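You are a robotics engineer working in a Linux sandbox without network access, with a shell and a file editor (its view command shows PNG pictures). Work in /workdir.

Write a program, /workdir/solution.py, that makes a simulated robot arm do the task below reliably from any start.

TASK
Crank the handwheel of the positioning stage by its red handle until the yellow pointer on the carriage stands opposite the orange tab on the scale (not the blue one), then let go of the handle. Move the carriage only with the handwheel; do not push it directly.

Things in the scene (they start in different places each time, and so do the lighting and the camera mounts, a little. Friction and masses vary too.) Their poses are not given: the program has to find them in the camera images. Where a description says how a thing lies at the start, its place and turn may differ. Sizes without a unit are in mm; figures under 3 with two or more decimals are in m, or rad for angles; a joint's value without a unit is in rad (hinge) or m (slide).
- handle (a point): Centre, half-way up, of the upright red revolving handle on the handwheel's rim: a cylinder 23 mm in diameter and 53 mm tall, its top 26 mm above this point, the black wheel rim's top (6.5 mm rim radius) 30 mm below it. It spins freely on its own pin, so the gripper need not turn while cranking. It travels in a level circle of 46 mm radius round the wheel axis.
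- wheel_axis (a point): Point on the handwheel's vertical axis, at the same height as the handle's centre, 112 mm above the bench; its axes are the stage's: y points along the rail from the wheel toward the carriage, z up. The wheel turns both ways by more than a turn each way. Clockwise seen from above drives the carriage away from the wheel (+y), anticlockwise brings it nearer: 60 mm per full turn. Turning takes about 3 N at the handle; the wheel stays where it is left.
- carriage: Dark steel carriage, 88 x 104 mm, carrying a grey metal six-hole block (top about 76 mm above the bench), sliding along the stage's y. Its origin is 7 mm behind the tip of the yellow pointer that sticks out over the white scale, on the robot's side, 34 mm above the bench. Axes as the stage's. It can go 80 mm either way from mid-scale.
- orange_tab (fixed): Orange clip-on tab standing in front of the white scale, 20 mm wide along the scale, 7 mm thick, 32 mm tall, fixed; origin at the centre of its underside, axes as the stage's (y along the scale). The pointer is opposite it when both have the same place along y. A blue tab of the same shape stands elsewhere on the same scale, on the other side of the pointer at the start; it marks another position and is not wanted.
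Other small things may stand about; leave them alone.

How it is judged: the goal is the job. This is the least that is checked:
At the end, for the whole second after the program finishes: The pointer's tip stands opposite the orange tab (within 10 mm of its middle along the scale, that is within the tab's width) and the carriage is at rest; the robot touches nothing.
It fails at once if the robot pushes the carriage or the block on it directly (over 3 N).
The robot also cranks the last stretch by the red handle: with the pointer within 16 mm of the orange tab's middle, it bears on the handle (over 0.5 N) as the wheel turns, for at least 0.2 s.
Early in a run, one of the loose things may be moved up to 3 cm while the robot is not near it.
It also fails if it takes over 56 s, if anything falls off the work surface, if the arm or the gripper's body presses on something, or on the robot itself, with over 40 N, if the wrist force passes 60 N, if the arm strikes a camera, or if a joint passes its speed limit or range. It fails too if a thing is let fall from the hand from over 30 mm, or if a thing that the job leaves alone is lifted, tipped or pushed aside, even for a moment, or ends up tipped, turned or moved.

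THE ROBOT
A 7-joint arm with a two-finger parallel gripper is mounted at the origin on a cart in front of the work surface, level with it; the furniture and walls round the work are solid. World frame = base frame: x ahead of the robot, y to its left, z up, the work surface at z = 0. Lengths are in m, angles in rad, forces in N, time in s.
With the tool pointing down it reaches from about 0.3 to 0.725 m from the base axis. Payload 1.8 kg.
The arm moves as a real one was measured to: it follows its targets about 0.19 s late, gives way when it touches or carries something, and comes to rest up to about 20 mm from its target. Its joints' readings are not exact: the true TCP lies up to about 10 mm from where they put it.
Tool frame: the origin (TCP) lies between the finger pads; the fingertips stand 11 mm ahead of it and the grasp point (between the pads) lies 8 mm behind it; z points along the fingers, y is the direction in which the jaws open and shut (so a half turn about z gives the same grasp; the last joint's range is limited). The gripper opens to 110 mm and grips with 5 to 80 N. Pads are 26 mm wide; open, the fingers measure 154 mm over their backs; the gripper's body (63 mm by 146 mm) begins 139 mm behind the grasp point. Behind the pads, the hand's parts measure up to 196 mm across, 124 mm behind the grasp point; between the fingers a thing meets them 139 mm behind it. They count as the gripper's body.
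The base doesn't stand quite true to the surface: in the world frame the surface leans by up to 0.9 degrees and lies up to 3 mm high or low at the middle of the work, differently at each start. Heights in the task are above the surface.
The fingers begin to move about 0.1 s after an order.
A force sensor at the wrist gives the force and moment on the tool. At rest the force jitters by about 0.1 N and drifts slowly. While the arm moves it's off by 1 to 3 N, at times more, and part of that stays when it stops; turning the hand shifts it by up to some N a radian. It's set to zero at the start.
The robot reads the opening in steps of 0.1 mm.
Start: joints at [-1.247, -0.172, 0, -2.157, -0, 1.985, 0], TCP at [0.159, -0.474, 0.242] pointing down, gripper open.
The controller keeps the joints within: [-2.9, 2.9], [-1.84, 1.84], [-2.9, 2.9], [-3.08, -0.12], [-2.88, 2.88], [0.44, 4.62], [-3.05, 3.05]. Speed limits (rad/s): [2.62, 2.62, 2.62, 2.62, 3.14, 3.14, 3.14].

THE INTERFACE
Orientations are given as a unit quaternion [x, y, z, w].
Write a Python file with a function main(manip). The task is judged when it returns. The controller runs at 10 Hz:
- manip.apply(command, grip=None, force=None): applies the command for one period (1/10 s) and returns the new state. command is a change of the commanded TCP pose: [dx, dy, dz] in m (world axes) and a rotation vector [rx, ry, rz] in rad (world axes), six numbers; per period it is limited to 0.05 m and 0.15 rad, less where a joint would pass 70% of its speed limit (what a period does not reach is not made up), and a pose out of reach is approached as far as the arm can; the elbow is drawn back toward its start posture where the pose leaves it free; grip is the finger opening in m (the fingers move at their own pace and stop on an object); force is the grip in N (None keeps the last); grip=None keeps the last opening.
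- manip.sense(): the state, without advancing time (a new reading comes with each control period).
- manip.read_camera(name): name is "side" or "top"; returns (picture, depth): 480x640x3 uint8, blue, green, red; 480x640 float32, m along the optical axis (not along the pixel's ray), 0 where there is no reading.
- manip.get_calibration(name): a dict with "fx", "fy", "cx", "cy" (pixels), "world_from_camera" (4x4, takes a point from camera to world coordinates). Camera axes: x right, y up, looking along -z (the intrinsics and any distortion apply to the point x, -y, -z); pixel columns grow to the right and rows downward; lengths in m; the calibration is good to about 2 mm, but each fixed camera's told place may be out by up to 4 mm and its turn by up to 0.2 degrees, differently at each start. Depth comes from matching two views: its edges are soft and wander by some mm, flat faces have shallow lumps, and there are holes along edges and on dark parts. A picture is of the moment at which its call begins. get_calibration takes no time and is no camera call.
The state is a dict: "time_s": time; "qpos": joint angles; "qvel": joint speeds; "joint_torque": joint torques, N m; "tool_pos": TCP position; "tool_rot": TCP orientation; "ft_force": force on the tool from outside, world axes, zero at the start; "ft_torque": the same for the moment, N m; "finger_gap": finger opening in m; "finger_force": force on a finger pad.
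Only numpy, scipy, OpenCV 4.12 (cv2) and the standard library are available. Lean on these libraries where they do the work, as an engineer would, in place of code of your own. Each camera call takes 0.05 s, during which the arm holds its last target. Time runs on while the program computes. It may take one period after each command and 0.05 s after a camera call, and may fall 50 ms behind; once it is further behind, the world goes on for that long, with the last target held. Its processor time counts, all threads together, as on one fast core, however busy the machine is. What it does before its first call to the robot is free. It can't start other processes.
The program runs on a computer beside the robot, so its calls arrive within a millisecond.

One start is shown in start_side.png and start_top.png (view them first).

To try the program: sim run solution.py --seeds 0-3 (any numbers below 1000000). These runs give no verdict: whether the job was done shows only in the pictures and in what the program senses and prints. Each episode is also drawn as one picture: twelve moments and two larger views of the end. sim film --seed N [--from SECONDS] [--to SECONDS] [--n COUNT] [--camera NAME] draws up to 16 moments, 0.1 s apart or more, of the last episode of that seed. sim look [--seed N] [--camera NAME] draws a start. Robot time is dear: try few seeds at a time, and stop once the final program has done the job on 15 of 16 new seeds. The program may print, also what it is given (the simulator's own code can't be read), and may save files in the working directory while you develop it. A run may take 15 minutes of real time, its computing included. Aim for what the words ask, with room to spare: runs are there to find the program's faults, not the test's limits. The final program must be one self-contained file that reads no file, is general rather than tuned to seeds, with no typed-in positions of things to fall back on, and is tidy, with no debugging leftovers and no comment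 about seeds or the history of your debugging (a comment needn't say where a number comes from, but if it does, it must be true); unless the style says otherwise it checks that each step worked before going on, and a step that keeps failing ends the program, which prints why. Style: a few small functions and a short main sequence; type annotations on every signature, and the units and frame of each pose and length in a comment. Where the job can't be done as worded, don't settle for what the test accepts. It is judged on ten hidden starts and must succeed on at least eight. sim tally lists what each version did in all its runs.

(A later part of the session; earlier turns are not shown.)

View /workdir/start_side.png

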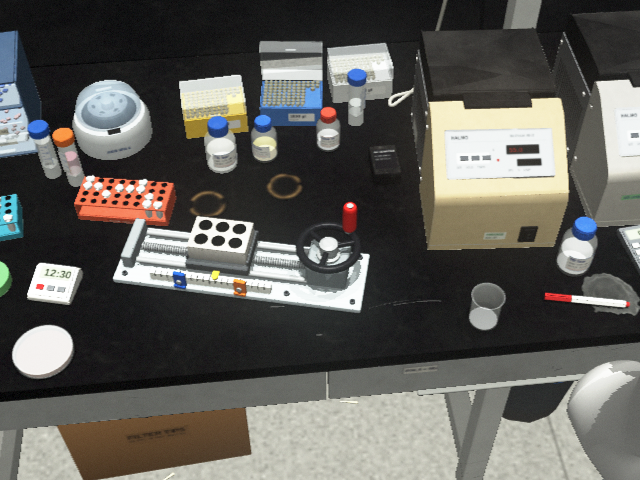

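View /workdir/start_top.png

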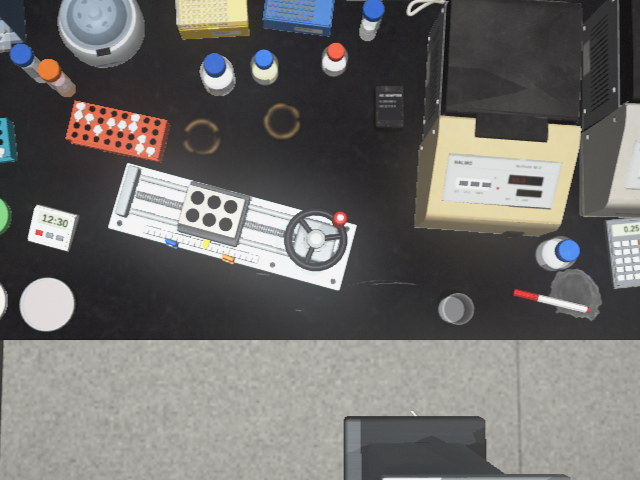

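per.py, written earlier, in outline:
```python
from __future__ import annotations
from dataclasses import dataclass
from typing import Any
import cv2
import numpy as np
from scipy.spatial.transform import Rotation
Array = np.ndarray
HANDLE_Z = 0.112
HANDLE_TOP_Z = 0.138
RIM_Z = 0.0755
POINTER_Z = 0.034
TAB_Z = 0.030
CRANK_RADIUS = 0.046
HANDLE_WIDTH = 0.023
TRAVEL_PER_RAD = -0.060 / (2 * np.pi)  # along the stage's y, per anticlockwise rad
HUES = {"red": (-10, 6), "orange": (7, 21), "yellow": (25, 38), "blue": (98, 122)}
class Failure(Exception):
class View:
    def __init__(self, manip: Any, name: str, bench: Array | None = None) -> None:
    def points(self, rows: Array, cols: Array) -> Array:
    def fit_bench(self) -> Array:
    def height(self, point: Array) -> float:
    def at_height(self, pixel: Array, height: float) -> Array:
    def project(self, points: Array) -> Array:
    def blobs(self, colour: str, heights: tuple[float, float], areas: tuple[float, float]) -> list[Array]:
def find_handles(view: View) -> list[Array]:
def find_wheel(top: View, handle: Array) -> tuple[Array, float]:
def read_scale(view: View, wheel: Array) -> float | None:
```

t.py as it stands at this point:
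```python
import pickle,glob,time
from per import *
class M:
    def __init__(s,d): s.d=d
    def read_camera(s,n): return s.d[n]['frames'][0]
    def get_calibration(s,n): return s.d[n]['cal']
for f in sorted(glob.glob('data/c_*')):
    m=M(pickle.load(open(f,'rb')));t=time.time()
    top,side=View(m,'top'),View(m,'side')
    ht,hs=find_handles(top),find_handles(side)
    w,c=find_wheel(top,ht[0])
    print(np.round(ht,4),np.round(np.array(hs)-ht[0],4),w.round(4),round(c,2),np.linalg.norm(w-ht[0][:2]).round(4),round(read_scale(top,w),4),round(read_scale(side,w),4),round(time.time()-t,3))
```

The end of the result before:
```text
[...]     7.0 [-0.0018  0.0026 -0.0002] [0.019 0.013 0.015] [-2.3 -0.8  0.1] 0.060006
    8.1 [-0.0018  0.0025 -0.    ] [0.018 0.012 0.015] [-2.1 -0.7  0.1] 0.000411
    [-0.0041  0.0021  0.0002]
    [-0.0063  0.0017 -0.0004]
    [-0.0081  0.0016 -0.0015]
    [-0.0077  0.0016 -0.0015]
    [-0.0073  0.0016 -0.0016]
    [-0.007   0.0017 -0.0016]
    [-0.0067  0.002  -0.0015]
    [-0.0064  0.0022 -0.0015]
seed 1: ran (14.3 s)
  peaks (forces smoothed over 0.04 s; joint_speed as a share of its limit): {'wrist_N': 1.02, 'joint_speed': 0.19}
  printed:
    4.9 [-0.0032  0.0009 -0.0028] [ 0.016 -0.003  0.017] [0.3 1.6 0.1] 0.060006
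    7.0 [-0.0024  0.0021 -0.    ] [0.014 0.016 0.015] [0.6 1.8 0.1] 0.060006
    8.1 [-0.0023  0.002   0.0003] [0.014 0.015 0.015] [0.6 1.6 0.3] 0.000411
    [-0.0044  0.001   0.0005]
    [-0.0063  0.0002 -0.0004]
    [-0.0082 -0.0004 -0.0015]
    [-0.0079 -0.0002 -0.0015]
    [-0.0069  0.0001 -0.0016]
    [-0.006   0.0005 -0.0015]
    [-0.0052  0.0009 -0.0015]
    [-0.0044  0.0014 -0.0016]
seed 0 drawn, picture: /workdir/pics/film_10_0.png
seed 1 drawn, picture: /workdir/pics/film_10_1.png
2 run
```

```bash
cd /workdir; cat > v4.py <<'E'
import pickle,glob
from per import *
class M:
    def __init__(s,f,c): s.f=f;s.c=c
    def read_camera(s,n): return s.f[n]
    def get_calibration(s,n): return s.c[n]
rows=[]
for f in sorted(glob.glob('data/h_*')):
    d=pickle.load(open(f,'rb'));t=[]
    for k in(1,2):
        s,fr=d['shots'][k];v=View(M(fr,d['cal']),'side')
        p=v.project(s['tool_pos']);u,w=p.astype(int)
        sl=np.s_[w-80:w+70,u-60:u+60]
        im=cv2.resize(v.image[sl],None,fx=4,fy=4,interpolation=cv2.INTER_CUBIC)
        cv2.circle(im,tuple(((p-[u-60,w-80]+.5)*4).astype(int)),3,(0,255,0),-1)
        z0=np.linalg.norm(s['tool_pos']-v.origin)
        h=cv2.applyColorMap(np.clip((v.depth[sl]-z0+.1)/.2*255,0,255).astype(np.uint8),cv2.COLORMAP_TURBO)
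        t+=[im,cv2.resize(h,None,fx=4,fy=4,interpolation=0)]
    rows.append(np.hstack(t))
rows.append(np.hstack([fr['top'][0],fr['side'][0],d['shots'][0][1]['side'][0]]))
cv2.imwrite('a.png',np.vstack(rows))
E
python3 v4.py
```

View /workdir/a.png

View /workdir/pics/film_10_0.png

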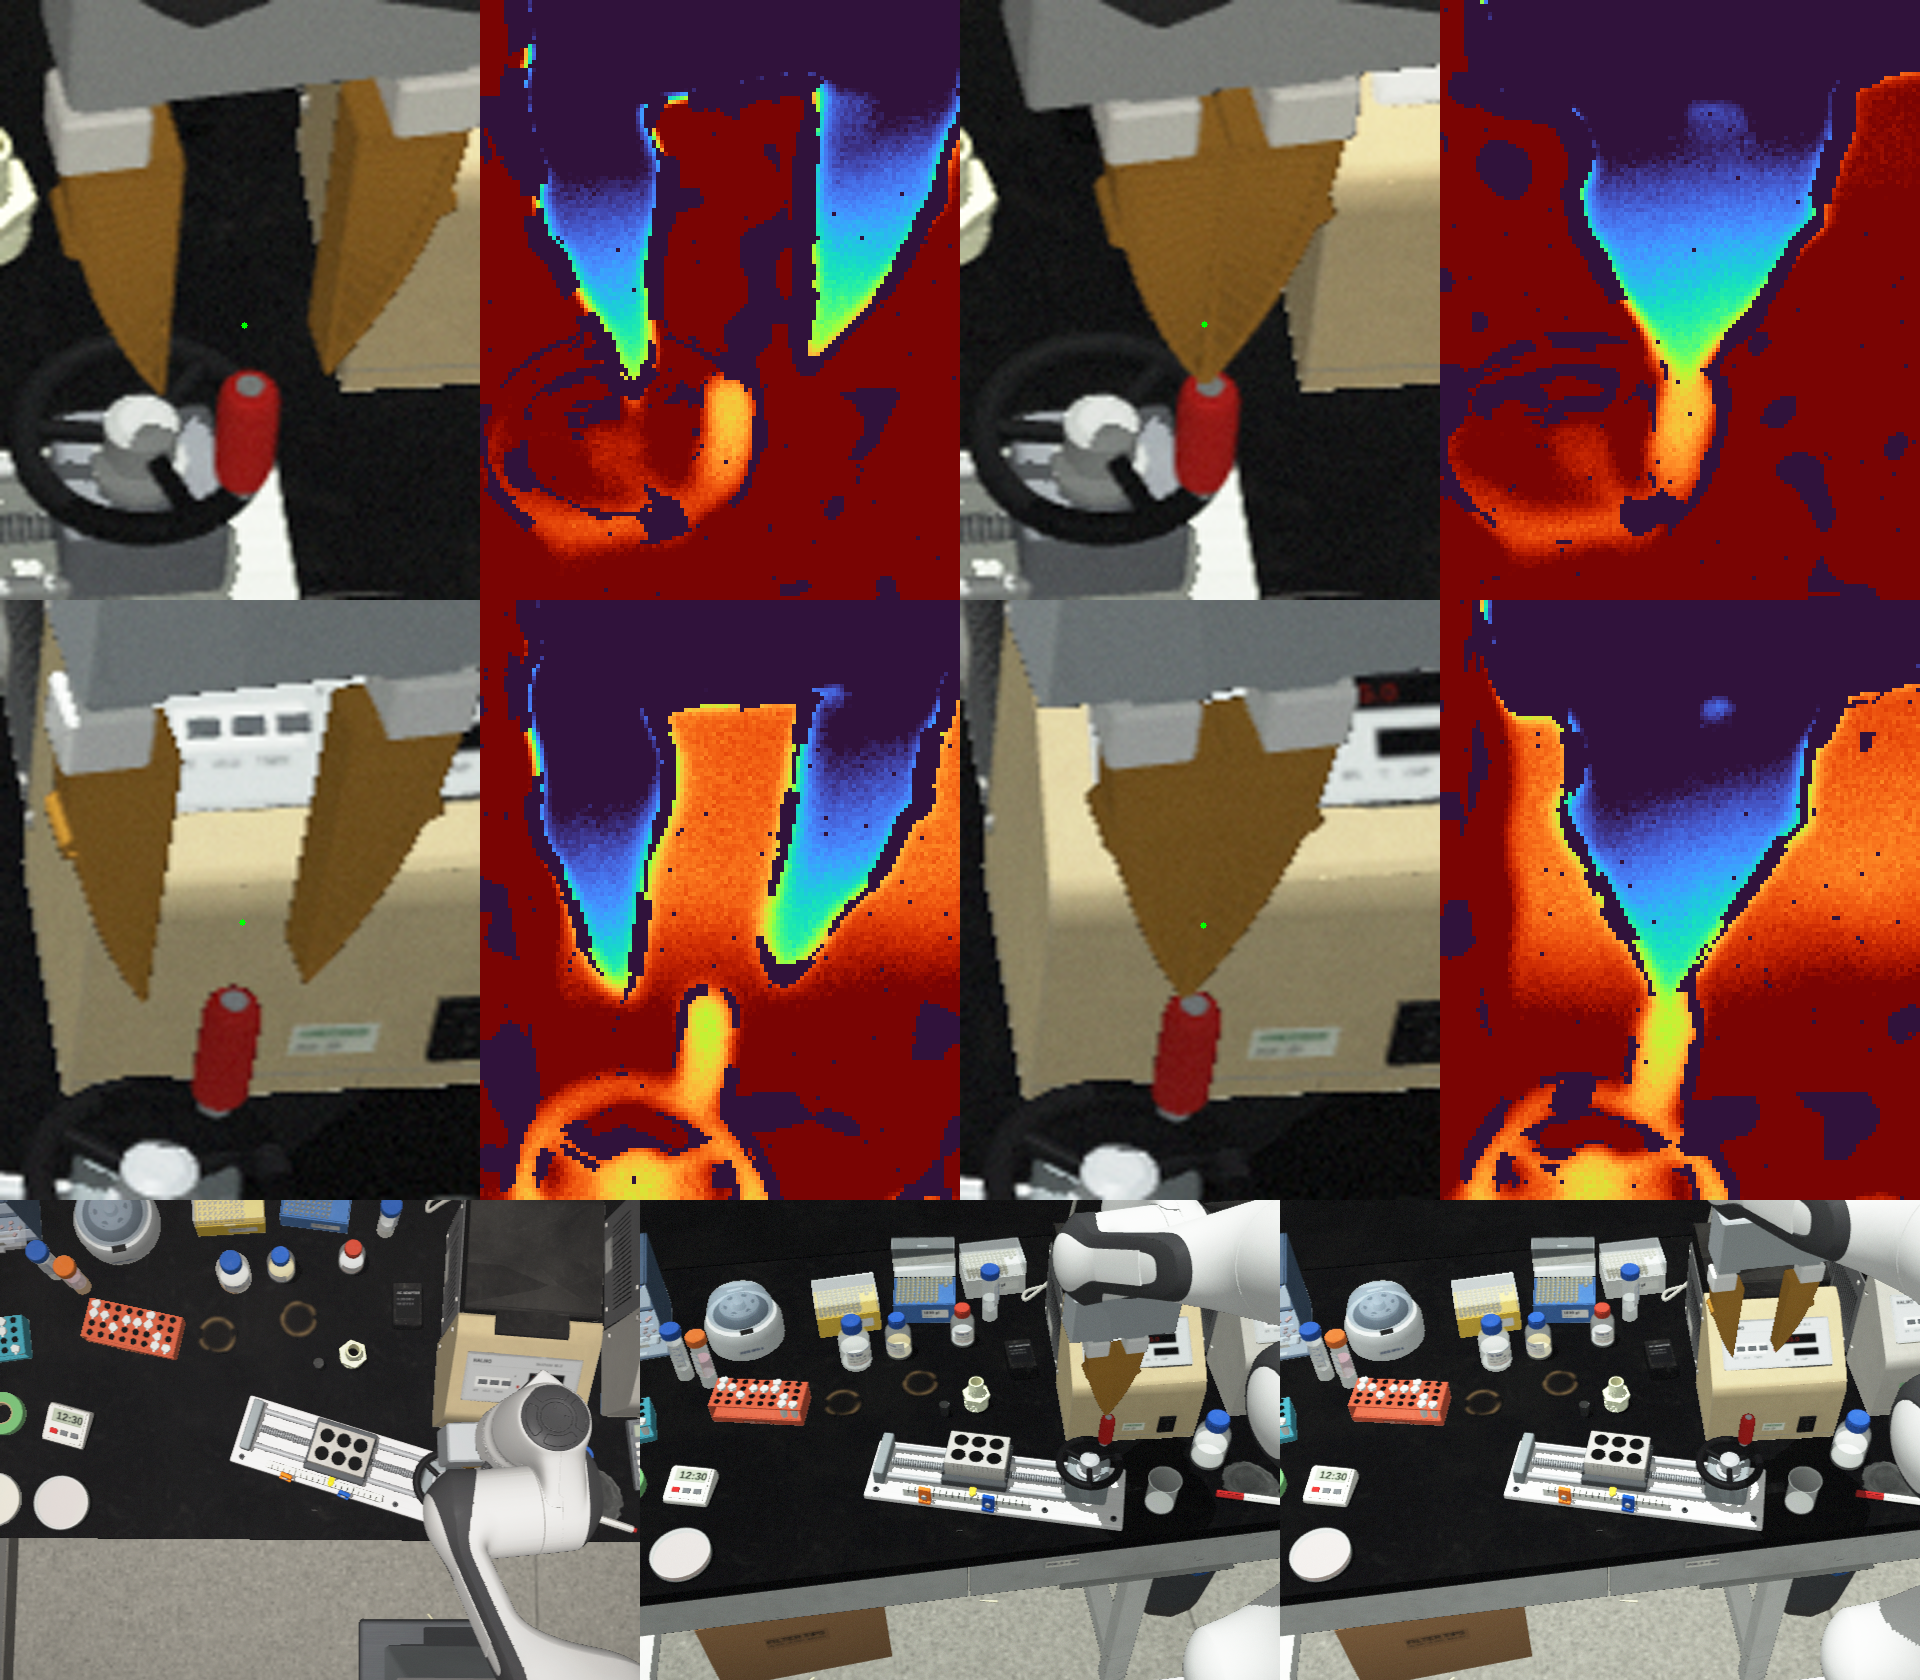

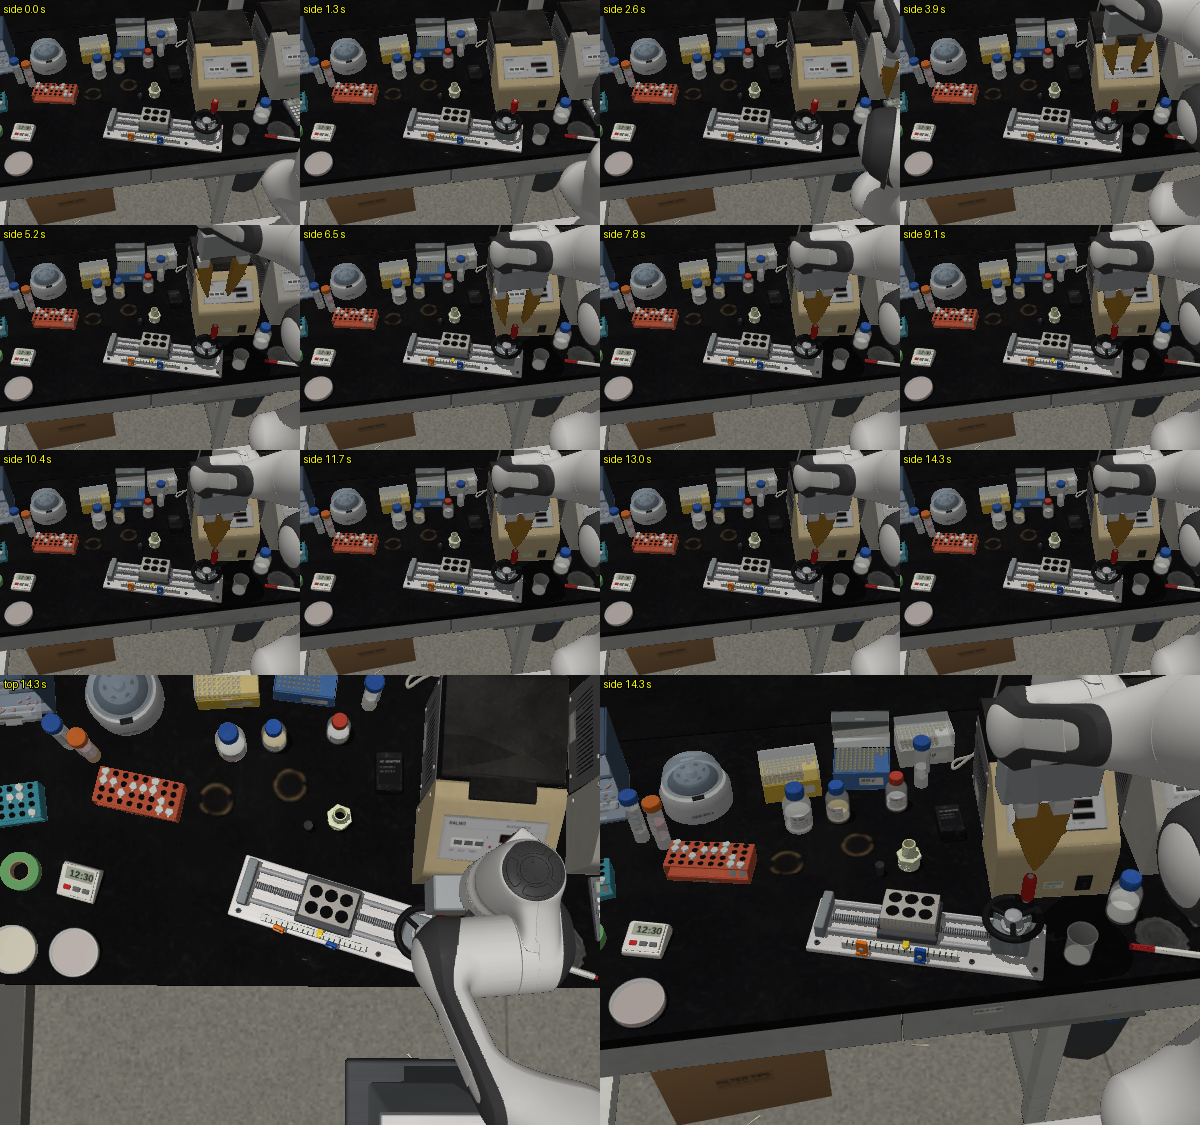

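```bash
cd /workdir; cat > v5.py <<'E'
import pickle,glob
from per import *
np.set_printoptions(suppress=True,linewidth=200)
class M:
    def __init__(s,f,c): s.f=f;s.c=c
    def read_camera(s,n): return s.f[n]
    def get_calibration(s,n): return s.c[n]
for f in sorted(glob.glob('data/h_*')):
    d=pickle.load(open(f,'rb'));t=[]
    for k in(0,1,2):
        s,fr=d['shots'][k];v=View(M(fr,d['cal']),'side')
        R=Rotation.from_quat(s['tool_rot'])
        m=cv2.inRange(v.hsv,(10,150,40),(25,255,255))
        r,c=np.nonzero(cv2.erode(m,np.ones((5,5))))
        P=R.inv().apply(v.points(r,c)-s['tool_pos'])*1000
        P=P[(abs(P[:,0])<45)&(abs(P[:,1])<90)&(P[:,2]>-110)&(P[:,2]<25)]
        print(k,len(P),[ (z,np.median(P[(P[:,2]>z)&(P[:,2]<z+15),0]).round(1)) for z in range(-105,10,15) if ((P[:,2]>z)&(P[:,2]<z+15)).any()])
        if k==2:
            u,w=v.project(s['tool_pos']).astype(int);print(v.hsv[w-20,u],v.hsv[w-20,u+40])
            r,c=np.nonzero(m);rays=R.inv().apply(np.c_[c,r,np.ones(len(r))]@v.ray_from_pixel.T);o=R.inv().apply(v.origin-s['tool_pos'])
            x=np.median(P[:,0])/1000
            Q=(o+rays*((x-o[0])/rays[:,:1]))*1000;Q=Q[(abs(Q[:,1])<70)&(Q[:,2]>-80)&(Q[:,2]<30)]
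            print('x',x,'tip',Q[np.argsort(Q[:,2])[-5:]].round(1))
            for z in range(-80,20,10):
                q=Q[(Q[:,2]>z)&(Q[:,2]<z+2)]
                if len(q):print(z,q[:,1].min().round(1),q[:,1].max().round(1))
E
python3 v5.py
```

```text
0 2301 [(-105, np.float64(-13.1)), (-90, np.float64(-12.1)), (-75, np.float64(-11.8)), (-60, np.float64(-12.6)), (-45, np.float64(-12.6)), (-30, np.float64(-10.7)), (-15, np.float64(-8.3)), (0, np.float64(-1.6))]
1 1850 [(-105, np.float64(-14.5)), (-90, np.float64(-13.6)), (-75, np.float64(-12.6)), (-60, np.float64(-12.0)), (-45, np.float64(-11.3)), (-30, np.float64(-9.6)), (-15, np.float64(-7.1)), (0, np.float64(-4.7))]
2 1911 [(-105, np.float64(-14.4)), (-90, np.float64(-13.8)), (-75, np.float64(-13.4)), (-60, np.float64(-13.3)), (-45, np.float64(-13.4)), (-30, np.float64(-12.5)), (-15, np.float64(-11.5)), (0, np.float64(-8.9))]
[ 17 194 129] [ 21  87 143]
x -0.013381221616430478 tip [[-13.4  -2.7  13.8]
 [-13.4  -1.2  14.1]
 [-13.4   0.3  14.4]
 [-13.4  -2.6  16.1]
 [-13.4  -1.1  16.4]]
-80 -44.5 35.1
-70 -41.2 37.6
-60 -32.2 31.5
-50 -31.6 28.2
-40 -29.6 23.5
-30 -26.1 20.1
-20 -19.8 19.5
-10 -16.1 14.5
0 -12.5 9.5
10 -5.9 4.4
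0 2354 [(-105, np.float64(-16.0)), (-90, np.float64(-15.6)), (-75, np.float64(-15.7)), (-60, np.float64(-15.4)), (-45, np.float64(-13.7)), (-30, np.float64(-12.3)), (-15, np.float64(-12.2)), (0, np.float64(-7.3))]
1 1921 [(-105, np.float64(-16.8)), (-90, np.float64(-16.5)), (-75, np.float64(-15.9)), (-60, np.float64(-15.9)), (-45, np.float64(-14.6)), (-30, np.float64(-12.5)), (-15, np.float64(-12.3)), (0, np.float64(-9.1))]
2 1865 [(-105, np.float64(-17.6)), (-90, np.float64(-16.7)), (-75, np.float64(-14.9)), (-60, np.float64(-14.5)), (-45, np.float64(-14.3)), (-30, np.float64(-13.1)), (-15, np.float64(-13.5)), (0, np.float64(-14.0))]
[ 18 189 105] [ 23  67 226]
x -0.015170583792835248 tip [[-15.2  -5.3  17.8]
 [-15.2  -9.6  19.3]
 [-15.2  -8.1  19.5]
 [-15.2  -6.5  19.8]
 [-15.2  -9.4  21.5]]
-80 -52.6 28.9
-70 -48.8 28.9
-60 -43.4 28.9
-50 -39.6 23.2
-40 -35.6 20.2
-30 -31.5 17.1
-20 -29.1 12.5
-10 -23.3 9.3
0 -19.3 4.6
10 -13.7 -0.2
```

```bash
cd /workdir; cat > solution.py <<'E'
"""Crank a positioning stage by its red handle until the pointer stands opposite the orange tab.

Lengths are in m, angles in rad and forces in N. Positions are in the world (base) frame
unless a comment says otherwise; wheel angles run anticlockwise seen from above.
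"""
from typing import Any, Optional

import cv2
import numpy as np
from scipy.spatial.transform import Rotation

Array = np.ndarray

# Heights above the bench, m.
HANDLE_Z = 0.112
RIM_Z = 0.0755
POINTER_Z = 0.034
TAB_Z = 0.030
TRAVEL_Z = 0.30  # of the TCP, on its way to and from the stage

# The stage, m.
CRANK_RADIUS = 0.046
HANDLE_WIDTH = 0.023
TRAVEL_PER_RAD = -0.060 / (2 * np.pi)  # of the carriage, along the stage's y
AIM_TOLERANCE = 0.0015  # pointer to tab's middle, while cranking
END_TOLERANCE = 0.004  # the same, after letting go

# The hand, m.
PAD_HALF_WIDTH = 0.013  # along the tool's x
FINGERTIP = 0.011  # ahead of the TCP
OPENING = 0.056
HOVER = np.array([0, 0, 0.07])  # TCP above the handle's centre, clear of its top

PERIOD = 0.1  # s
DEADLINE = 50.0  # s; leaves time to let go
GRIP_FORCE = 30.0  # N
HAND_DOWN = Rotation.from_quat([1, 0, 0, 0])  # jaws along the world's y

# OpenCV hue from, hue to, least saturation, least value.
COLOURS = {"red": (170, 6, 90, 50), "orange": (7, 21, 90, 60), "yellow": (25, 38, 90, 60),
           "blue": (98, 122, 90, 50), "finger": (10, 24, 135, 40)}


class Failure(Exception):
    """A step did not work; the message says why."""


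class View:
    """One camera's picture and depth, with the bench plane as that camera sees it."""

    def __init__(self, manip: Any, name: str) -> None:
        image, self.depth = manip.read_camera(name)
        self.hsv = cv2.cvtColor(image, cv2.COLOR_BGR2HSV)
        cal = manip.get_calibration(name)
        pose = np.asarray(cal["world_from_camera"])
        intrinsics = np.array([[cal["fx"], 0, cal["cx"]], [0, cal["fy"], cal["cy"]], [0, 0, 1]])
        self.origin = pose[:3, 3]  # m, world
        self.ray_from_pixel = pose[:3, :3] @ np.diag([1, -1, -1]) @ np.linalg.inv(intrinsics)
        self.bench = self.fit_bench()  # world z (m) = bench . (x, y, 1)

    def rays(self, pixels: Array) -> Array:
        """World directions, per m of depth, of pixels (column, row)."""
        return pixels @ self.ray_from_pixel[:, :2].T + self.ray_from_pixel[:, 2]

    def points(self, pixels: Array) -> Array:
        """World points (m) of those pixels (column, row) that have a depth."""
        depth = self.depth[pixels[:, 1], pixels[:, 0]]
        return (self.origin + self.rays(pixels) * depth[:, None])[depth > 0]

    def project(self, points: Array) -> Array:
        """Pixels (column, row) of world points (m)."""
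        scaled = (points - self.origin) @ np.linalg.inv(self.ray_from_pixel).T
        return scaled[..., :2] / scaled[..., 2:]

    def fit_bench(self) -> Array:
        """Plane through the dark points near world z = 0."""
        points = self.points(4 * pixels_of(self.hsv[::4, ::4, 2] < 100))
        basis = np.column_stack([points[:, :2], np.ones(len(points))])
        plane = np.zeros(3)
        for band in (0.02, 0.01, 0.006):  # m from the plane so far
            near = np.abs(points[:, 2] - basis @ plane) < band
            plane = np.linalg.lstsq(basis[near], points[near, 2], rcond=None)[0]
        return plane

    def height(self, point: Array) -> float:
        """Height (m) of a world point above the bench."""
        return point[2] - self.bench @ [point[0], point[1], 1]

    def mask(self, colour: str) -> Array:
        """1 where the picture has the colour, else 0."""
        low, high, saturation, value = COLOURS[colour]
        hue = self.hsv[..., 0]
        in_hue = (hue >= low) & (hue <= high) if low < high else (hue >= low) | (hue <= high)
        return (in_hue & (self.hsv[..., 1] > saturation) & (self.hsv[..., 2] > value)).astype(np.uint8)

    def find(self, colour: str, height: float, areas: tuple[float, float]) -> list[Array]:
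        """World centres (m) of a colour's patches that lie `height` (m) above the bench and
        whose outlines cover `areas` (least, most; mm^2). Depth only sorts the patches out."""
        mask = self.mask(colour)
        pixel_angle = np.linalg.norm(self.ray_from_pixel[:, 0])
        centres = []
        for outline in cv2.findContours(mask, cv2.RETR_EXTERNAL, cv2.CHAIN_APPROX_NONE)[0]:
            if len(outline) < 12:
                continue
            moments = cv2.moments(cv2.convexHull(outline))
            left, top, width, tall = cv2.boundingRect(outline)
            points = self.points(pixels_of(mask[top:top + tall, left:left + width]) + [left, top])
            if len(points) == 0 or abs(self.height(np.median(points, axis=0)) - height) > 0.022:
                continue
            area = moments["m00"] * (1000 * pixel_angle * np.linalg.norm(points[0] - self.origin)) ** 2
            if areas[0] < area < areas[1]:
                ray = self.rays(np.array([moments["m10"], moments["m01"]]) / moments["m00"])
                slope = ray[2] - self.bench[:2] @ ray[:2]
                centres.append(self.origin + ray * (height - self.height(self.origin)) / slope)
        return centres


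class Arm:
    """The robot, hand pointing down, with the pose that it was last told to take."""

    def __init__(self, manip: Any) -> None:
        self.manip = manip
        self.state = manip.sense()
        self.target = self.position  # commanded TCP, m, world
        self.yaw = (self.rotation * HAND_DOWN.inv()).as_rotvec()[2]  # commanded, rad from HAND_DOWN

    @property
    def position(self) -> Array:
        """TCP by the joints' readings (m, world)."""
        return np.array(self.state["tool_pos"])

    @property
    def rotation(self) -> Rotation:
        """World from tool, by the joints' readings."""
        return Rotation.from_quat(self.state["tool_rot"])

    @property
    def force(self) -> Array:
        """Force on the tool (N, world)."""
        return np.array(self.state["ft_force"])

    def step(self, target: Array, turn: float = 0.0) -> None:
        """Command the TCP to `target` (m, world), turning by `turn` (rad about z), for one period."""
        self.state = self.manip.apply([*(target - self.target), 0, 0, turn])
        self.target, self.yaw = target, self.yaw + turn

    def wait(self, seconds: float) -> None:
        """Hold the target."""
        for _ in range(round(seconds / PERIOD)):
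            self.step(self.target)

    def grip(self, opening: float) -> None:
        """Start the fingers toward `opening` (m)."""
        self.state = self.manip.apply(np.zeros(6), grip=opening, force=GRIP_FORCE)

    def glide(self, goal: Array, speed: float, yaw: Optional[float] = None, limit: float = 25.0) -> None:
        """Go straight to `goal` (m, world) and `yaw` (rad) at a mean `speed` (m/s), failing
        if the force changes by `limit` (N)."""
        start, rest = self.target, self.force
        turn = 0.0 if yaw is None else yaw - self.yaw
        seconds = max(np.linalg.norm(goal - start) / speed, abs(turn) / 0.6, 0.4)
        shares = (1 - np.cos(np.linspace(0, np.pi, round(seconds / PERIOD) + 1))) / 2
        for before, share in zip(shares, shares[1:]):
            self.step(start + share * (goal - start), (share - before) * turn)
            if np.linalg.norm(self.force - rest) > limit:
                raise Failure("the hand ran into something")

    def settle(self, goal: Array) -> None:
        """Shift the target until the TCP's reading is at `goal` (m, world), against joint friction."""
        self.wait(0.3)
        rest = self.force
        for _ in range(25):
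            error = goal - self.position
            if np.linalg.norm(error) < 0.0015:
                return
            if np.linalg.norm(self.force - rest) > 10:
                raise Failure("the hand ran into something")
            self.step(self.target + np.clip(0.25 * error, -0.002, 0.002))
        if np.linalg.norm(goal - self.position) > 0.004:
            raise Failure("the arm does not come to its place")


def pixels_of(mask: Array) -> Array:
    """(column, row) of a mask's set pixels."""
    return np.argwhere(mask)[:, ::-1]


def find_handles(view: View) -> list[Array]:
    """World centres (m) of the red things that have the handle's size and height."""
    return view.find("red", HANDLE_Z, (200, 1800))


def find_wheel(top: View, handle: Array) -> Optional[Array]:
    """World point (m) on the axis of the dark rim under `handle`, level with it; None if no rim."""
    span = np.arange(-120, 121) * 0.001  # m from the handle
    grid = np.stack(np.meshgrid(span, span, [0.0], indexing="ij"), axis=-1)[:, :, 0]
    pixels = top.project(handle + grid + [0, 0, RIM_Z - HANDLE_Z]).astype(np.float32)
    brightness = cv2.remap(top.hsv[..., 2], pixels, None, cv2.INTER_LINEAR).astype(np.float32)
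    inner = grid[60:-60, 60:-60]
    off_rim = np.abs(np.linalg.norm(inner, axis=-1) - CRANK_RADIUS)  # m
    on, beside = off_rim < 0.0055, (off_rim > 0.0065) & (off_rim < 0.012)
    template = (beside / beside.sum() - on / on.sum()).astype(np.float32)
    contrast = cv2.matchTemplate(np.minimum(brightness / 160, 1), template, cv2.TM_CCORR)
    contrast[off_rim > 0.006] = 0
    best = np.unravel_index(contrast.argmax(), contrast.shape)
    return handle + inner[best] if contrast[best] > 0.18 else None


def read_scale(view: View, wheel: Array) -> Optional[float]:
    """Way (m, along the stage's y) from the pointer to the orange tab; None if they are not seen."""
    def marks(colour: str, height: float, areas: tuple[float, float]) -> list[Array]:
        return [spot[:2] for spot in view.find(colour, height, areas)
                if 0.07 < np.linalg.norm((spot - wheel)[:2]) < 0.36]

    for orange in marks("orange", TAB_Z, (70, 800)):
        for blue in marks("blue", TAB_Z, (70, 800)):
            along = (orange - blue) / np.linalg.norm(orange - blue)
            along *= np.sign(along @ (orange - wheel[:2]))
            across = np.array([along[1], -along[0]])
            for pointer in marks("yellow", POINTER_Z, (40, 350)):
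                if 0 < across @ (pointer - orange) < 0.035:
                    return float(along @ (orange - pointer))
    return None


def way_to_go(manip: Any, wheel: Array) -> float:
    """Way (m, along the stage's y) from the pointer to the orange tab, by a camera that sees both."""
    for name in ("side", "top") * 3:
        way = read_scale(View(manip, name), wheel)
        if way is not None:
            return way
    raise Failure("cannot see the pointer and the tabs")


def clearest_yaw(top: View, wheel: Array) -> float:
    """Least turn from HAND_DOWN (rad) that keeps the hand clear of tall things all round the wheel."""
    points = top.points(2 * pixels_of(top.depth[::2, ::2])) - wheel  # m, from the wheel's axis point
    distance = np.linalg.norm(points[:, :2], axis=1)
    points = points[(points[:, 2] > -0.015) & (points[:, 2] < 0.2) & (distance > 0.07) & (distance < 0.2)]
    half_size = np.column_stack([  # of the open hand along the tool's x and y at each point's height, m
        np.interp(points[:, 2], [0.06, 0.12], [0.015, 0.032]),
        np.interp(points[:, 2], [-0.011, 0.07, 0.12], [OPENING / 2, OPENING / 2 + 0.04, 0.098])])

    def clearance(yaw: float) -> float:
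        outside = np.abs(Rotation.from_euler("z", -yaw).apply(points)[:, :2]) - half_size
        return min(np.linalg.norm(np.maximum(outside, 0), axis=1).min() - CRANK_RADIUS, 0.025)

    yaws = np.radians([0, -15, 15, -30, 30, -45, 45, -60, 60, -75, 75])
    return float(max(yaws, key=clearance)) if len(points) else 0.0


def survey(manip: Any) -> tuple[Array, Array, float]:
    """The handle's centre and the wheel's axis point (m, world), and the yaw (rad) to crank at."""
    for _ in range(4):
        top = View(manip, "top")
        for handle in find_handles(top):
            wheel = find_wheel(top, handle)
            if wheel is not None and read_scale(top, wheel) is not None:
                return handle, wheel, clearest_yaw(top, wheel)
    raise Failure("cannot find the handwheel with its handle and scale")


def hand_offset(side: View, arm: Arm) -> Optional[Array]:
    """Seen TCP less its reading (m, world), from the shut fingers' flank; None if it is not seen."""
    to_tool = arm.rotation.inv()
    mask = cv2.morphologyEx(side.mask("finger"), cv2.MORPH_OPEN, np.ones((3, 3), np.uint8))
    _, labels = cv2.connectedComponents(mask)
    column, row = side.project(arm.position + [-PAD_HALF_WIDTH, 0, 0.035]).astype(int)
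    if not (0 <= row < mask.shape[0] and 0 <= column < mask.shape[1] and mask[row, column]):
        return None
    pixels = pixels_of(labels == labels[row, column])
    points = to_tool.apply(side.points(pixels) - arm.position)  # m, tool
    points = points[(np.abs(points - [-PAD_HALF_WIDTH, 0, -0.035]) < [0.025, 0.025, 0.02]).all(axis=1)]
    if len(points) < 80:
        return None
    flank = np.median(points[:, 0])
    eye, rays = to_tool.apply(side.origin - arm.position), to_tool.apply(side.rays(pixels))
    outline = eye + rays * (flank - eye[0]) / rays[:, :1]  # m, tool, on the flank's plane
    outline = outline[outline[:, 2] > -0.03]
    offset = [flank + PAD_HALF_WIDTH, np.median(outline[:, 1]), np.percentile(outline[:, 2], 99) - FINGERTIP]
    return arm.rotation.apply(offset) if np.linalg.norm(offset) < 0.025 else None


def aim(arm: Arm, handle: Array) -> Array:
    """Hover over the surveyed `handle`; return the TCP reading (m, world) at which to grip it.
    The fingers and the handle are taken from one picture, so the camera's own error cancels."""
    arm.grip(0.0)
    arm.glide(np.array([*handle[:2], TRAVEL_Z]), 0.22, yaw=0.0)
    arm.glide(handle + HOVER, 0.12)
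    arm.wait(0.5)
    for _ in range(4):
        side = View(arm.manip, "side")
        offset = hand_offset(side, arm)
        seen = [spot for spot in find_handles(side) if np.linalg.norm(spot - handle) < 0.018]
        if offset is not None and seen:
            return seen[0] - offset
        arm.wait(0.2)
    raise Failure("cannot see the fingers over the handle where it was found")


def grasp(arm: Arm, place: Array, yaw: float) -> None:
    """Come down round the handle to the TCP reading `place` (m, world) at `yaw` (rad) and grip it."""
    arm.grip(OPENING)
    above = place + [0, 0, 0.05]
    arm.glide(above, 0.05, yaw=yaw)
    arm.settle(above)
    arm.glide(arm.target + place - above, 0.04, limit=8.0)
    arm.settle(place)
    arm.grip(0.0)
    arm.wait(0.9)
    check_grip(arm)


def check_grip(arm: Arm) -> None:
    """Fail unless the fingers are the handle's width apart."""
    if abs(arm.state["finger_gap"] - HANDLE_WIDTH) > 0.005:
        raise Failure(f"the handle is not in the jaws ({1000 * arm.state['finger_gap']:.1f} mm apart)")


def turn_wheel(arm: Arm, centre: Array, turn: float, rest: Array) -> Array:
    """Carry the handle by `turn` (rad) round `centre` (m, world, as a TCP reading), giving way to
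    radial and vertical loads over the unloaded force `rest` (N). Returns the centre so refined."""
    def bearing() -> float:
        return np.arctan2(*(arm.position - centre)[1::-1])

    angle = ordered = bearing()
    goal, speed = angle + turn, 0.0
    while abs(goal - angle) > 0.04:
        speed = np.clip(1.5 * (goal - angle), max(speed - 0.2, -0.9), min(speed + 0.2, 0.9))  # rad/s
        ordered = np.clip(ordered + speed * PERIOD, angle - 0.7, angle + 0.7)
        load = arm.force - rest
        for axis in (np.array([np.cos(angle), np.sin(angle), 0]), np.array([0, 0, 1])):
            excess = load @ axis - np.clip(load @ axis, -2, 2)  # N beyond the sensor's own error
            centre = centre + 0.0001 * excess * axis
        wanted = centre + CRANK_RADIUS * np.array([np.cos(ordered), np.sin(ordered), 0])
        arm.step(arm.target + np.clip(wanted - arm.target, -0.006, 0.006))
        angle += (bearing() - angle + np.pi) % (2 * np.pi) - np.pi
        check_grip(arm)
        if np.linalg.norm(load) > 35:
            raise Failure("the wheel is jammed")
        if arm.state["time_s"] > DEADLINE:
            raise Failure("out of time")
    arm.glide((arm.position + arm.target) / 2, 0.03)
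    arm.wait(0.3)
    return centre


def crank_to_tab(arm: Arm, wheel: Array, centre: Array, rest: Array) -> None:
    """Turn and look by turns until the pointer is at the tab. `wheel` is the axis point as seen,
    `centre` the same as a TCP reading (m, world), `rest` the unloaded force (N)."""
    way = way_to_go(arm.manip, wheel)
    for _ in range(4):
        centre = turn_wheel(arm, centre, way / TRAVEL_PER_RAD, rest)
        way = way_to_go(arm.manip, wheel)
        if abs(way) < AIM_TOLERANCE:
            return
    raise Failure(f"the pointer stays {1000 * way:.1f} mm from the tab")


def let_go(arm: Arm) -> None:
    """Open the fingers and rise straight up, clear of the handle."""
    arm.grip(OPENING)
    arm.wait(0.7)
    arm.glide(np.array([*arm.target[:2], TRAVEL_Z]), 0.12, limit=45.0)
    arm.wait(0.3)


def attempt(arm: Arm) -> float:
    """Do the whole job once; return the way (m) left from the pointer to the tab."""
    handle, wheel, yaw = survey(arm.manip)
    try:
        place = aim(arm, handle)
        rest = arm.force
        grasp(arm, place, yaw)
        crank_to_tab(arm, wheel, arm.position + wheel - handle, rest)
    finally:
        let_go(arm)
    way = way_to_go(arm.manip, wheel)
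    if abs(way) > END_TOLERANCE:
        raise Failure(f"the pointer is {1000 * way:.1f} mm from the tab after letting go")
    return way


def main(manip: Any) -> None:
    """Try the job, and try again from the start pose while there is time."""
    arm = Arm(manip)
    home, home_yaw = np.array([*arm.target[:2], TRAVEL_Z]), arm.yaw  # out of the cameras' way
    for _ in range(3):
        try:
            print(f"Done: the pointer is {1000 * attempt(arm):+.1f} mm from the orange tab's middle.")
            return
        except Failure as failure:
            print(f"Attempt failed: {failure}.")
        if arm.state["time_s"] > DEADLINE - 20:
            break
        arm.glide(home, 0.25, yaw=home_yaw, limit=45.0)
    print("Giving up.")
E
cat > t.py <<'E'
import pickle,glob,time
from solution import *
import per
np.set_printoptions(suppress=True,linewidth=200)
class M:
    def __init__(s,d): s.d=d
    def read_camera(s,n): return s.d[n]['frames'][0]
    def get_calibration(s,n): return s.d[n]['cal']
for f in sorted(glob.glob('data/c_*')):
    m=M(pickle.load(open(f,'rb')));t=time.time()
    h,w,y=survey(m);t=time.time()-t
    top,side=View(m,'top'),View(m,'side')
    print(len(find_handles(top)),len(find_handles(side)),(h-per.find_handles(per.View(m,'top'))[0]).round(4),(np.array(find_handles(side))-per.find_handles(per.View(m,'side'))[0]).round(4),w.round(4),np.linalg.norm(w-h).round(4),y,round(read_scale(top,w),4),round(read_scale(side,w),4),round(t,3))
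class M2:
    def __init__(s,f,c,st): s.f=f;s.c=c;s.st=st
    def read_camera(s,n): return s.f[n]
    def get_calibration(s,n): return s.c[n]
    def sense(s): return s.st
for f in sorted(glob.glob('data/h_*')):
    d=pickle.load(open(f,'rb'));s,fr=d['shots'][2];m=M2(fr,d['cal'],s);v=View(m,'side');print(hand_offset(v,Arm(m)),find_handles(v),d['h'],Arm(m).yaw)
E
python3 t.py
cat > mkdbg.sh <<'X'
(cat solution.py; cat <<'E'

import pickle,time as _t
_main=main
def main(manip):
    L=[];S=[]
    class W:
        def __getattr__(s,k): return getattr(manip,k)
        def apply(s,c,**k):
            r=manip.apply(c,**k);L.append((np.array(c),r));return r
        def read_camera(s,n):
            r=manip.read_camera(n);S.append((n,manip.sense(),r));return r
    g=globals()
    def wrap(n):
        f=g[n]
        def w(*a,**k):
            i=len(L);r=f(*a,**k)
            x=''
            if n in('turn_wheel','grasp','let_go'):
                F=np.array([l[1]['ft_force'] for l in L[i:]]);x='Fmax %.1f gap %.4f ff %.1f'%(np.linalg.norm(F,axis=1).max(),L[-1][1]['finger_gap'],L[-1][1]['finger_force'])
                if n=='turn_wheel': x+=' dcentre %s'%(r-a[1]).round(4)
                if n=='grasp': x+=' err %s'%(a[0].position-a[1]).round(4);S.append(('side',manip.sense(),manip.read_camera('side')))
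            print('%.1f'%manip.sense()['time_s'],n,[np.round(q,4).tolist() for q in r] if isinstance(r,tuple) else None if r is None else np.round(r,4),x);return r
        g[n]=w
    for n in('survey','hand_offset','grasp','turn_wheel','way_to_go','let_go'): wrap(n)
    _main(W())
    pickle.dump(dict(L=L,S=S,cal={n:manip.get_calibration(n) for n in('top','side')}),open('/workdir/data/r_%d.pkl'%int(_t.time()*1000),'wb'))
E
) > dbg.py
X
sh mkdbg.sh
```

```text
1 1 [ 0.0004 -0.0001 -0.    ] [[-0.0017  0.0012  0.    ]] [0.4783 0.0913 0.1145] 0.046 0.0 0.0743 0.0731 0.03
1 1 [0.     0.0005 0.    ] [[ 0.0002 -0.0006 -0.    ]] [0.5089 0.2073 0.1163] 0.046 0.0 0.029 0.0287 0.02
1 1 [ 0.0003 -0.0005  0.    ] [[ 0.0014 -0.0002  0.    ]] [0.4677 0.2455 0.1039] 0.0472 0.0 0.0358 0.0356 0.017
1 1 [0.0001 0.0001 0.    ] [[ 0.0006 -0.0005 -0.    ]] [0.4818 0.2364 0.1111] 0.0462 0.0 0.0502 0.0504 0.018
1 1 [-0.0001 -0.0001  0.    ] [[-0.0004 -0.0003  0.    ]] [0.5034 0.2548 0.1172] 0.0451 0.0 -0.0564 -0.0579 0.015
1 1 [0.0002 0.0001 0.    ] [[ 0.0011 -0.0015 -0.    ]] [0.5186 0.225  0.1091] 0.0461 0.0 -0.0639 -0.0643 0.016
1 1 [-0.0004 -0.0006  0.    ] [[-0.0005 -0.0006  0.    ]] [0.4898 0.1326 0.1081] 0.046 -0.2617993877991494 0.0449 0.0442 0.018
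1 1 [0.0004 0.0003 0.    ] [[ 0.0015 -0.      0.    ]] [0.5411 0.2222 0.1125] 0.0466 0.0 -0.042 -0.043 0.017
[-0.00013471  0.0013923  -0.00161061] [array([0.48209738, 0.16445282, 0.10928065])] [0.48031194 0.16881798 0.1128303 ] 0.015101446098099923
[-0.00095331  0.00722005 -0.00777224] [array([0.50360594, 0.06446935, 0.10895468])] [0.50890325 0.06196868 0.11188121] 0.014927661558110521
```

```bash
cd /workdir; sim run dbg.py --seeds 0-1
```

```text
seed 0: ran (22.7 s)
  peaks (forces smoothed over 0.04 s; joint_speed as a share of its limit): {'wrist_N': 7.21, 'joint_speed': 0.2}
  printed:
    0.1 survey [[0.5123, 0.0603, 0.1147], [0.4783, 0.0913, 0.1147], 0.0] 
    4.6 hand_offset [-0.0011  0.0075 -0.0075] 
    8.6 grasp None Fmax 4.4 gap 0.0201 ff 30.0 err [ 0.0003 -0.0016  0.0012]
    8.6 way_to_go 0.0736 
    18.7 turn_wheel [0.4696 0.0847 0.1199] Fmax 9.6 gap 0.0201 ff 30.0 dcentre [-0.0018 -0.0015  0.0022]
    18.8 way_to_go 0.0002 
    21.4 let_go None Fmax 3.8 gap 0.0560 ff 0.0
    21.4 way_to_go 0.0002 
    Done: the pointer is +0.2 mm from the orange tab's middle.
seed 1: ran (18.1 s)
  peaks (forces smoothed over 0.04 s; joint_speed as a share of its limit): {'wrist_N': 5.77, 'joint_speed': 0.22}
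  printed:
    0.1 survey [[0.4778, 0.1735, 0.1161], [0.5088, 0.2065, 0.1161], 0.0] 
    4.9 hand_offset [ 0.0017  0.0009 -0.0059] 
    9.1 grasp None Fmax 2.3 gap 0.0201 ff 30.0 err [ 0.0016 -0.0003 -0.0001]
    9.1 way_to_go 0.0287 
    14.1 turn_wheel [0.5131 0.1956 0.116 ] Fmax 5.6 gap 0.0201 ff 30.0 dcentre [-0.0003 -0.0004  0.0013]
    14.2 way_to_go 0.0005 
    16.8 let_go None Fmax 3.5 gap 0.0560 ff 0.0
    16.8 way_to_go 0.0006 
    Done: the pointer is +0.6 mm from the orange tab's middle.
seed 0 drawn, picture: /workdir/pics/film_12_0.png
seed 1 drawn, picture: /workdir/pics/film_12_1.png
2 run
```

```bash
cd /workdir; cat > v6.py <<'E'
import pickle,glob,sys
from solution import *
np.set_printoptions(suppress=True,linewidth=200)
fs=sorted(glob.glob('data/r_*'))[-int(sys.argv[1]):]
rows=[]
for f in fs:
    d=pickle.load(open(f,'rb'));t=[]
    S=[x for x in d['S'] if x[0]=='side']
    for n,s,fr in (S[1],S[-2],S[-1]):
        class M:
            read_camera=lambda _,n:fr
            get_calibration=lambda _,n:d['cal'][n]
        v=View(M(),n);u,w=v.project(s['tool_pos']).astype(int)
        if s is S[-1][1]:
            c=v.project(max([np.r_[p] for p in v.find('orange',TAB_Z,(70,800))],key=lambda p:-p[0]));u,w=c.astype(int)
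        t.append(cv2.resize(fr[0][w-40:w+40,u-40:u+40],None,fx=4,fy=4,interpolation=cv2.INTER_CUBIC))
    rows.append(np.hstack(t))
    if len(sys.argv)>2:
        c=0
        for i,(a,s) in enumerate(d['L']):
            c=c+a[:3]
            if s['time_s']>4.4 and i%3==0: print(round(s['time_s'],1),(s['tool_pos']*1000).round(1),((s['tool_pos']-c-d['L'][0][1]['tool_pos'])*1000).round(1),s['ft_force'].round(1),round(s['finger_gap'],4))
if len(rows)%2: rows.append(rows[0]*0)
cv2.imwrite('a.png',np.vstack([np.hstack(rows[i:i+2]) for i in range(0,len(rows),2)]))
E
python3 v6.py 1 x; python3 v6.py 2
```

View /workdir/a.png

View /workdir/pics/film_12_0.png

```text
4.7 [510.5  63.3 183.9] [-1.8  3.  -0.8] [-2.3 -1.  -0. ] 0.0004
5.0 [510.4  62.7 181.9] [ 4.2  5.4 12.7] [-1.7 -1.2  0.6] 0.0555
5.3 [504.1  59.6 167.4] [-1.   2.8  0.9] [-2.1 -1.3 -0.8] 0.056
5.6 [503.8  59.5 166.3] [-2.1  4.  -0.3] [-2.4 -1.   0. ] 0.056
5.9 [504.2  57.4 166.5] [-2.5  3.5 -0.2] [-2.2 -1.3  0.2] 0.056
6.2 [504.7  56.4 166.6] [-2.   2.5  6.2] [-2.2 -0.9  0.2] 0.056
6.5 [505.   56.3 158.4] [-1.8  2.4 13.7] [-3.  -1.2  0.1] 0.056
6.8 [504.8  56.1 140. ] [-2.   2.2 12.5] [-2.6 -1.3 -0.2] 0.056
7.1 [504.7  56.1 124. ] [-2.1  2.2  6.5] [-2.1 -0.7  0.3] 0.056
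7.4 [504.7  56.2 117.8] [-2.1  2.3  1.1] [-2.2 -1.1  0. ] 0.056
7.7 [504.9  56.2 117.8] [-1.9  2.3  1.1] [-2.2 -1.1 -0. ] 0.03
8.0 [505.4  55.2 117.7] [-1.4  1.3  1. ] [-3.2 -1.1  2.4] 0.0201
8.3 [505.4  55.2 117.7] [-1.4  1.3  1. ] [-3.  -1.1  2.5] 0.0201
8.7 [505.4  55.2 117.7] [ 0.6  0.7 -0.1] [-3.  -1.1  2.6] 0.0201
9.0 [505.4  55.1 117.7] [ 6.8  6.1 -0.3] [-3.  -0.   2.9] 0.0201
9.3 [503.6  53.5 117.6] [16.  10.3 -0.4] [-0.6  1.   1.4] 0.0201
9.6 [495.   46.9 117.5] [19.4  6.5 -0.6] [ 1.1 -0.7  1.7] 0.0201
9.9 [484.1  42.2 117.4] [20.8  1.2 -0.7] [ 0.3 -1.8  0.4] 0.0201
10.2 [471.1  40.3 117.4] [19.7 -4.4 -0.7] [ 0.2 -3.1  0.3] 0.0201
10.5 [457.7  42.2 117.3] [16.6 -9.2 -0.7] [-0.3 -4.5  1.6] 0.0201
10.8 [446.1  47.5 117.4] [ 13.2 -12.9  -0.7] [-2.2 -5.6  1.9] 0.0201
11.1 [436.8  55.5 117.4] [  9.5 -15.8  -0.7] [-2.9 -5.8  2.2] 0.0201
11.4 [430.1  65.6 117.5] [  5.5 -17.6  -0.9] [-4.8 -5.7  3.7] 0.0201
11.7 [426.   78.  117.5] [  1.  -17.2  -1.3] [-6.6 -5.   4.7] 0.0201
12.0 [424.9  90.  117.7] [ -4.2 -16.8  -1.7] [-0.5 -4.  -1.8] 0.0201
12.3 [426.6  98.9 117.8] [ -9.8 -17.8  -1.6] [-3.1 -3.4 -0.2] 0.0201
12.6 [431.4 109.9 117.9] [-14.6 -14.5  -1.5] [-4.7 -1.9  1.7] 0.0201
12.9 [439.9 120.1 118. ] [-17.6  -9.1  -1.4] [-6.1 -0.9  1.6] 0.0201
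13.2 [451.5 127.9 118.1] [-18.1  -3.1  -1.3] [-5.9  0.3  2.1] 0.0201
13.5 [465.  131.8 118.1] [-16.8   2.6  -1.2] [-5.4  0.1  1.4] 0.0201
13.8 [478.3 131.6 118.2] [-14.9   7.3  -1.2] [-5.  -0.1  2. ] 0.0201
14.1 [490.  128.1 118.1] [-12.8  11.7  -1.2] [-4.5  1.4  2.1] 0.0201
14.4 [499.8 122.1 118.1] [-10.2  15.7  -1.3] [-3.3  0.8  0.9] 0.0201
14.7 [507.6 113.9 118. ] [-6.6 19.1 -1.3] [-2.5  2.1  0.1] 0.0201
15.0 [513.4 103.4 118. ] [-1.8 21.  -1.4] [-1.1  2.3 -0.9] 0.0201
15.3 [516.6  90.4 117.9] [ 3.5 20.1 -1.5] [-1.   1.7 -1.3] 0.0201
15.6 [516.5  78.9 117.7] [ 8.9 19.6 -1.9] [-3.3  1.3  3.2] 0.0201
15.9 [513.9  69.5 117.7] [14.6 19.5 -2.3] [-1.7  1.9  1.6] 0.0201
16.2 [507.7  58.6 117.6] [18.8 15.3 -2.4] [ 0.3  0.1 -0.2] 0.0201
16.5 [497.8  49.  117.4] [20.7  9.3 -2.5] [ 1.3 -1.  -0.5] 0.0201
16.8 [485.9  43.  117.4] [21.2  3.8 -2.6] [ 1.5 -2.4 -0.6] 0.0201
17.1 [472.2  40.5 117.3] [19.4 -1.4 -2.6] [ 1.  -3.   0.1] 0.0201
17.4 [459.   41.9 117.3] [15.8 -5.1 -2.6] [-0.3 -2.6 -0.7] 0.0201
17.7 [449.7  45.4 117.3] [10.7 -4.9 -2.6] [-0.8 -2.3 -0.7] 0.0201
18.0 [446.4  47.3 117.3] [ 8.6 -4.2 -2.6] [-0.3 -1.9 -0.7] 0.0201
18.3 [445.9  47.6 117.3] [ 4.5 -2.1 -1.5] [-0.2 -2.2 -0.4] 0.0201
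18.6 [446.   47.6 117.3] [ 3.9 -1.8 -1.3] [-0.8 -2.2 -0.3] 0.0201
18.9 [445.7  47.7 117.1] [ 3.6 -1.7 -1.5] [-1.9 -0.9 -0.2] 0.0447
19.2 [444.8  47.7 116.4] [ 2.7 -1.7 -2.2] [-2. -1.  0.] 0.056
19.6 [444.8  47.7 116.4] [ 2.7 -1.7 -2.2] [-2.1 -1.1 -0.2] 0.056
19.9 [445.1  47.8 117.1] [  3.   -1.6 -18.9] [-2.4 -1.2 -0.8] 0.056
20.1 [446.6  48.3 138.8] [  4.5  -1.1 -42.5] [-2.1 -2.  -0.4] 0.056
20.4 [447.7  48.7 193.5] [  5.6  -0.7 -43.8] [-2.9 -0.2 -0.4] 0.056
20.8 [447.4  48.9 250.2] [  5.4  -0.5 -32.5] [-3.5 -1.1 -1. ] 0.056
21.1 [447.7  49.  287.1] [  5.7  -0.4 -12.9] [-2.8 -1.1  0.5] 0.056
21.4 [447.9  49.  294.8] [ 5.9 -0.4 -5.2] [-2.3 -1.  -0. ] 0.056
```

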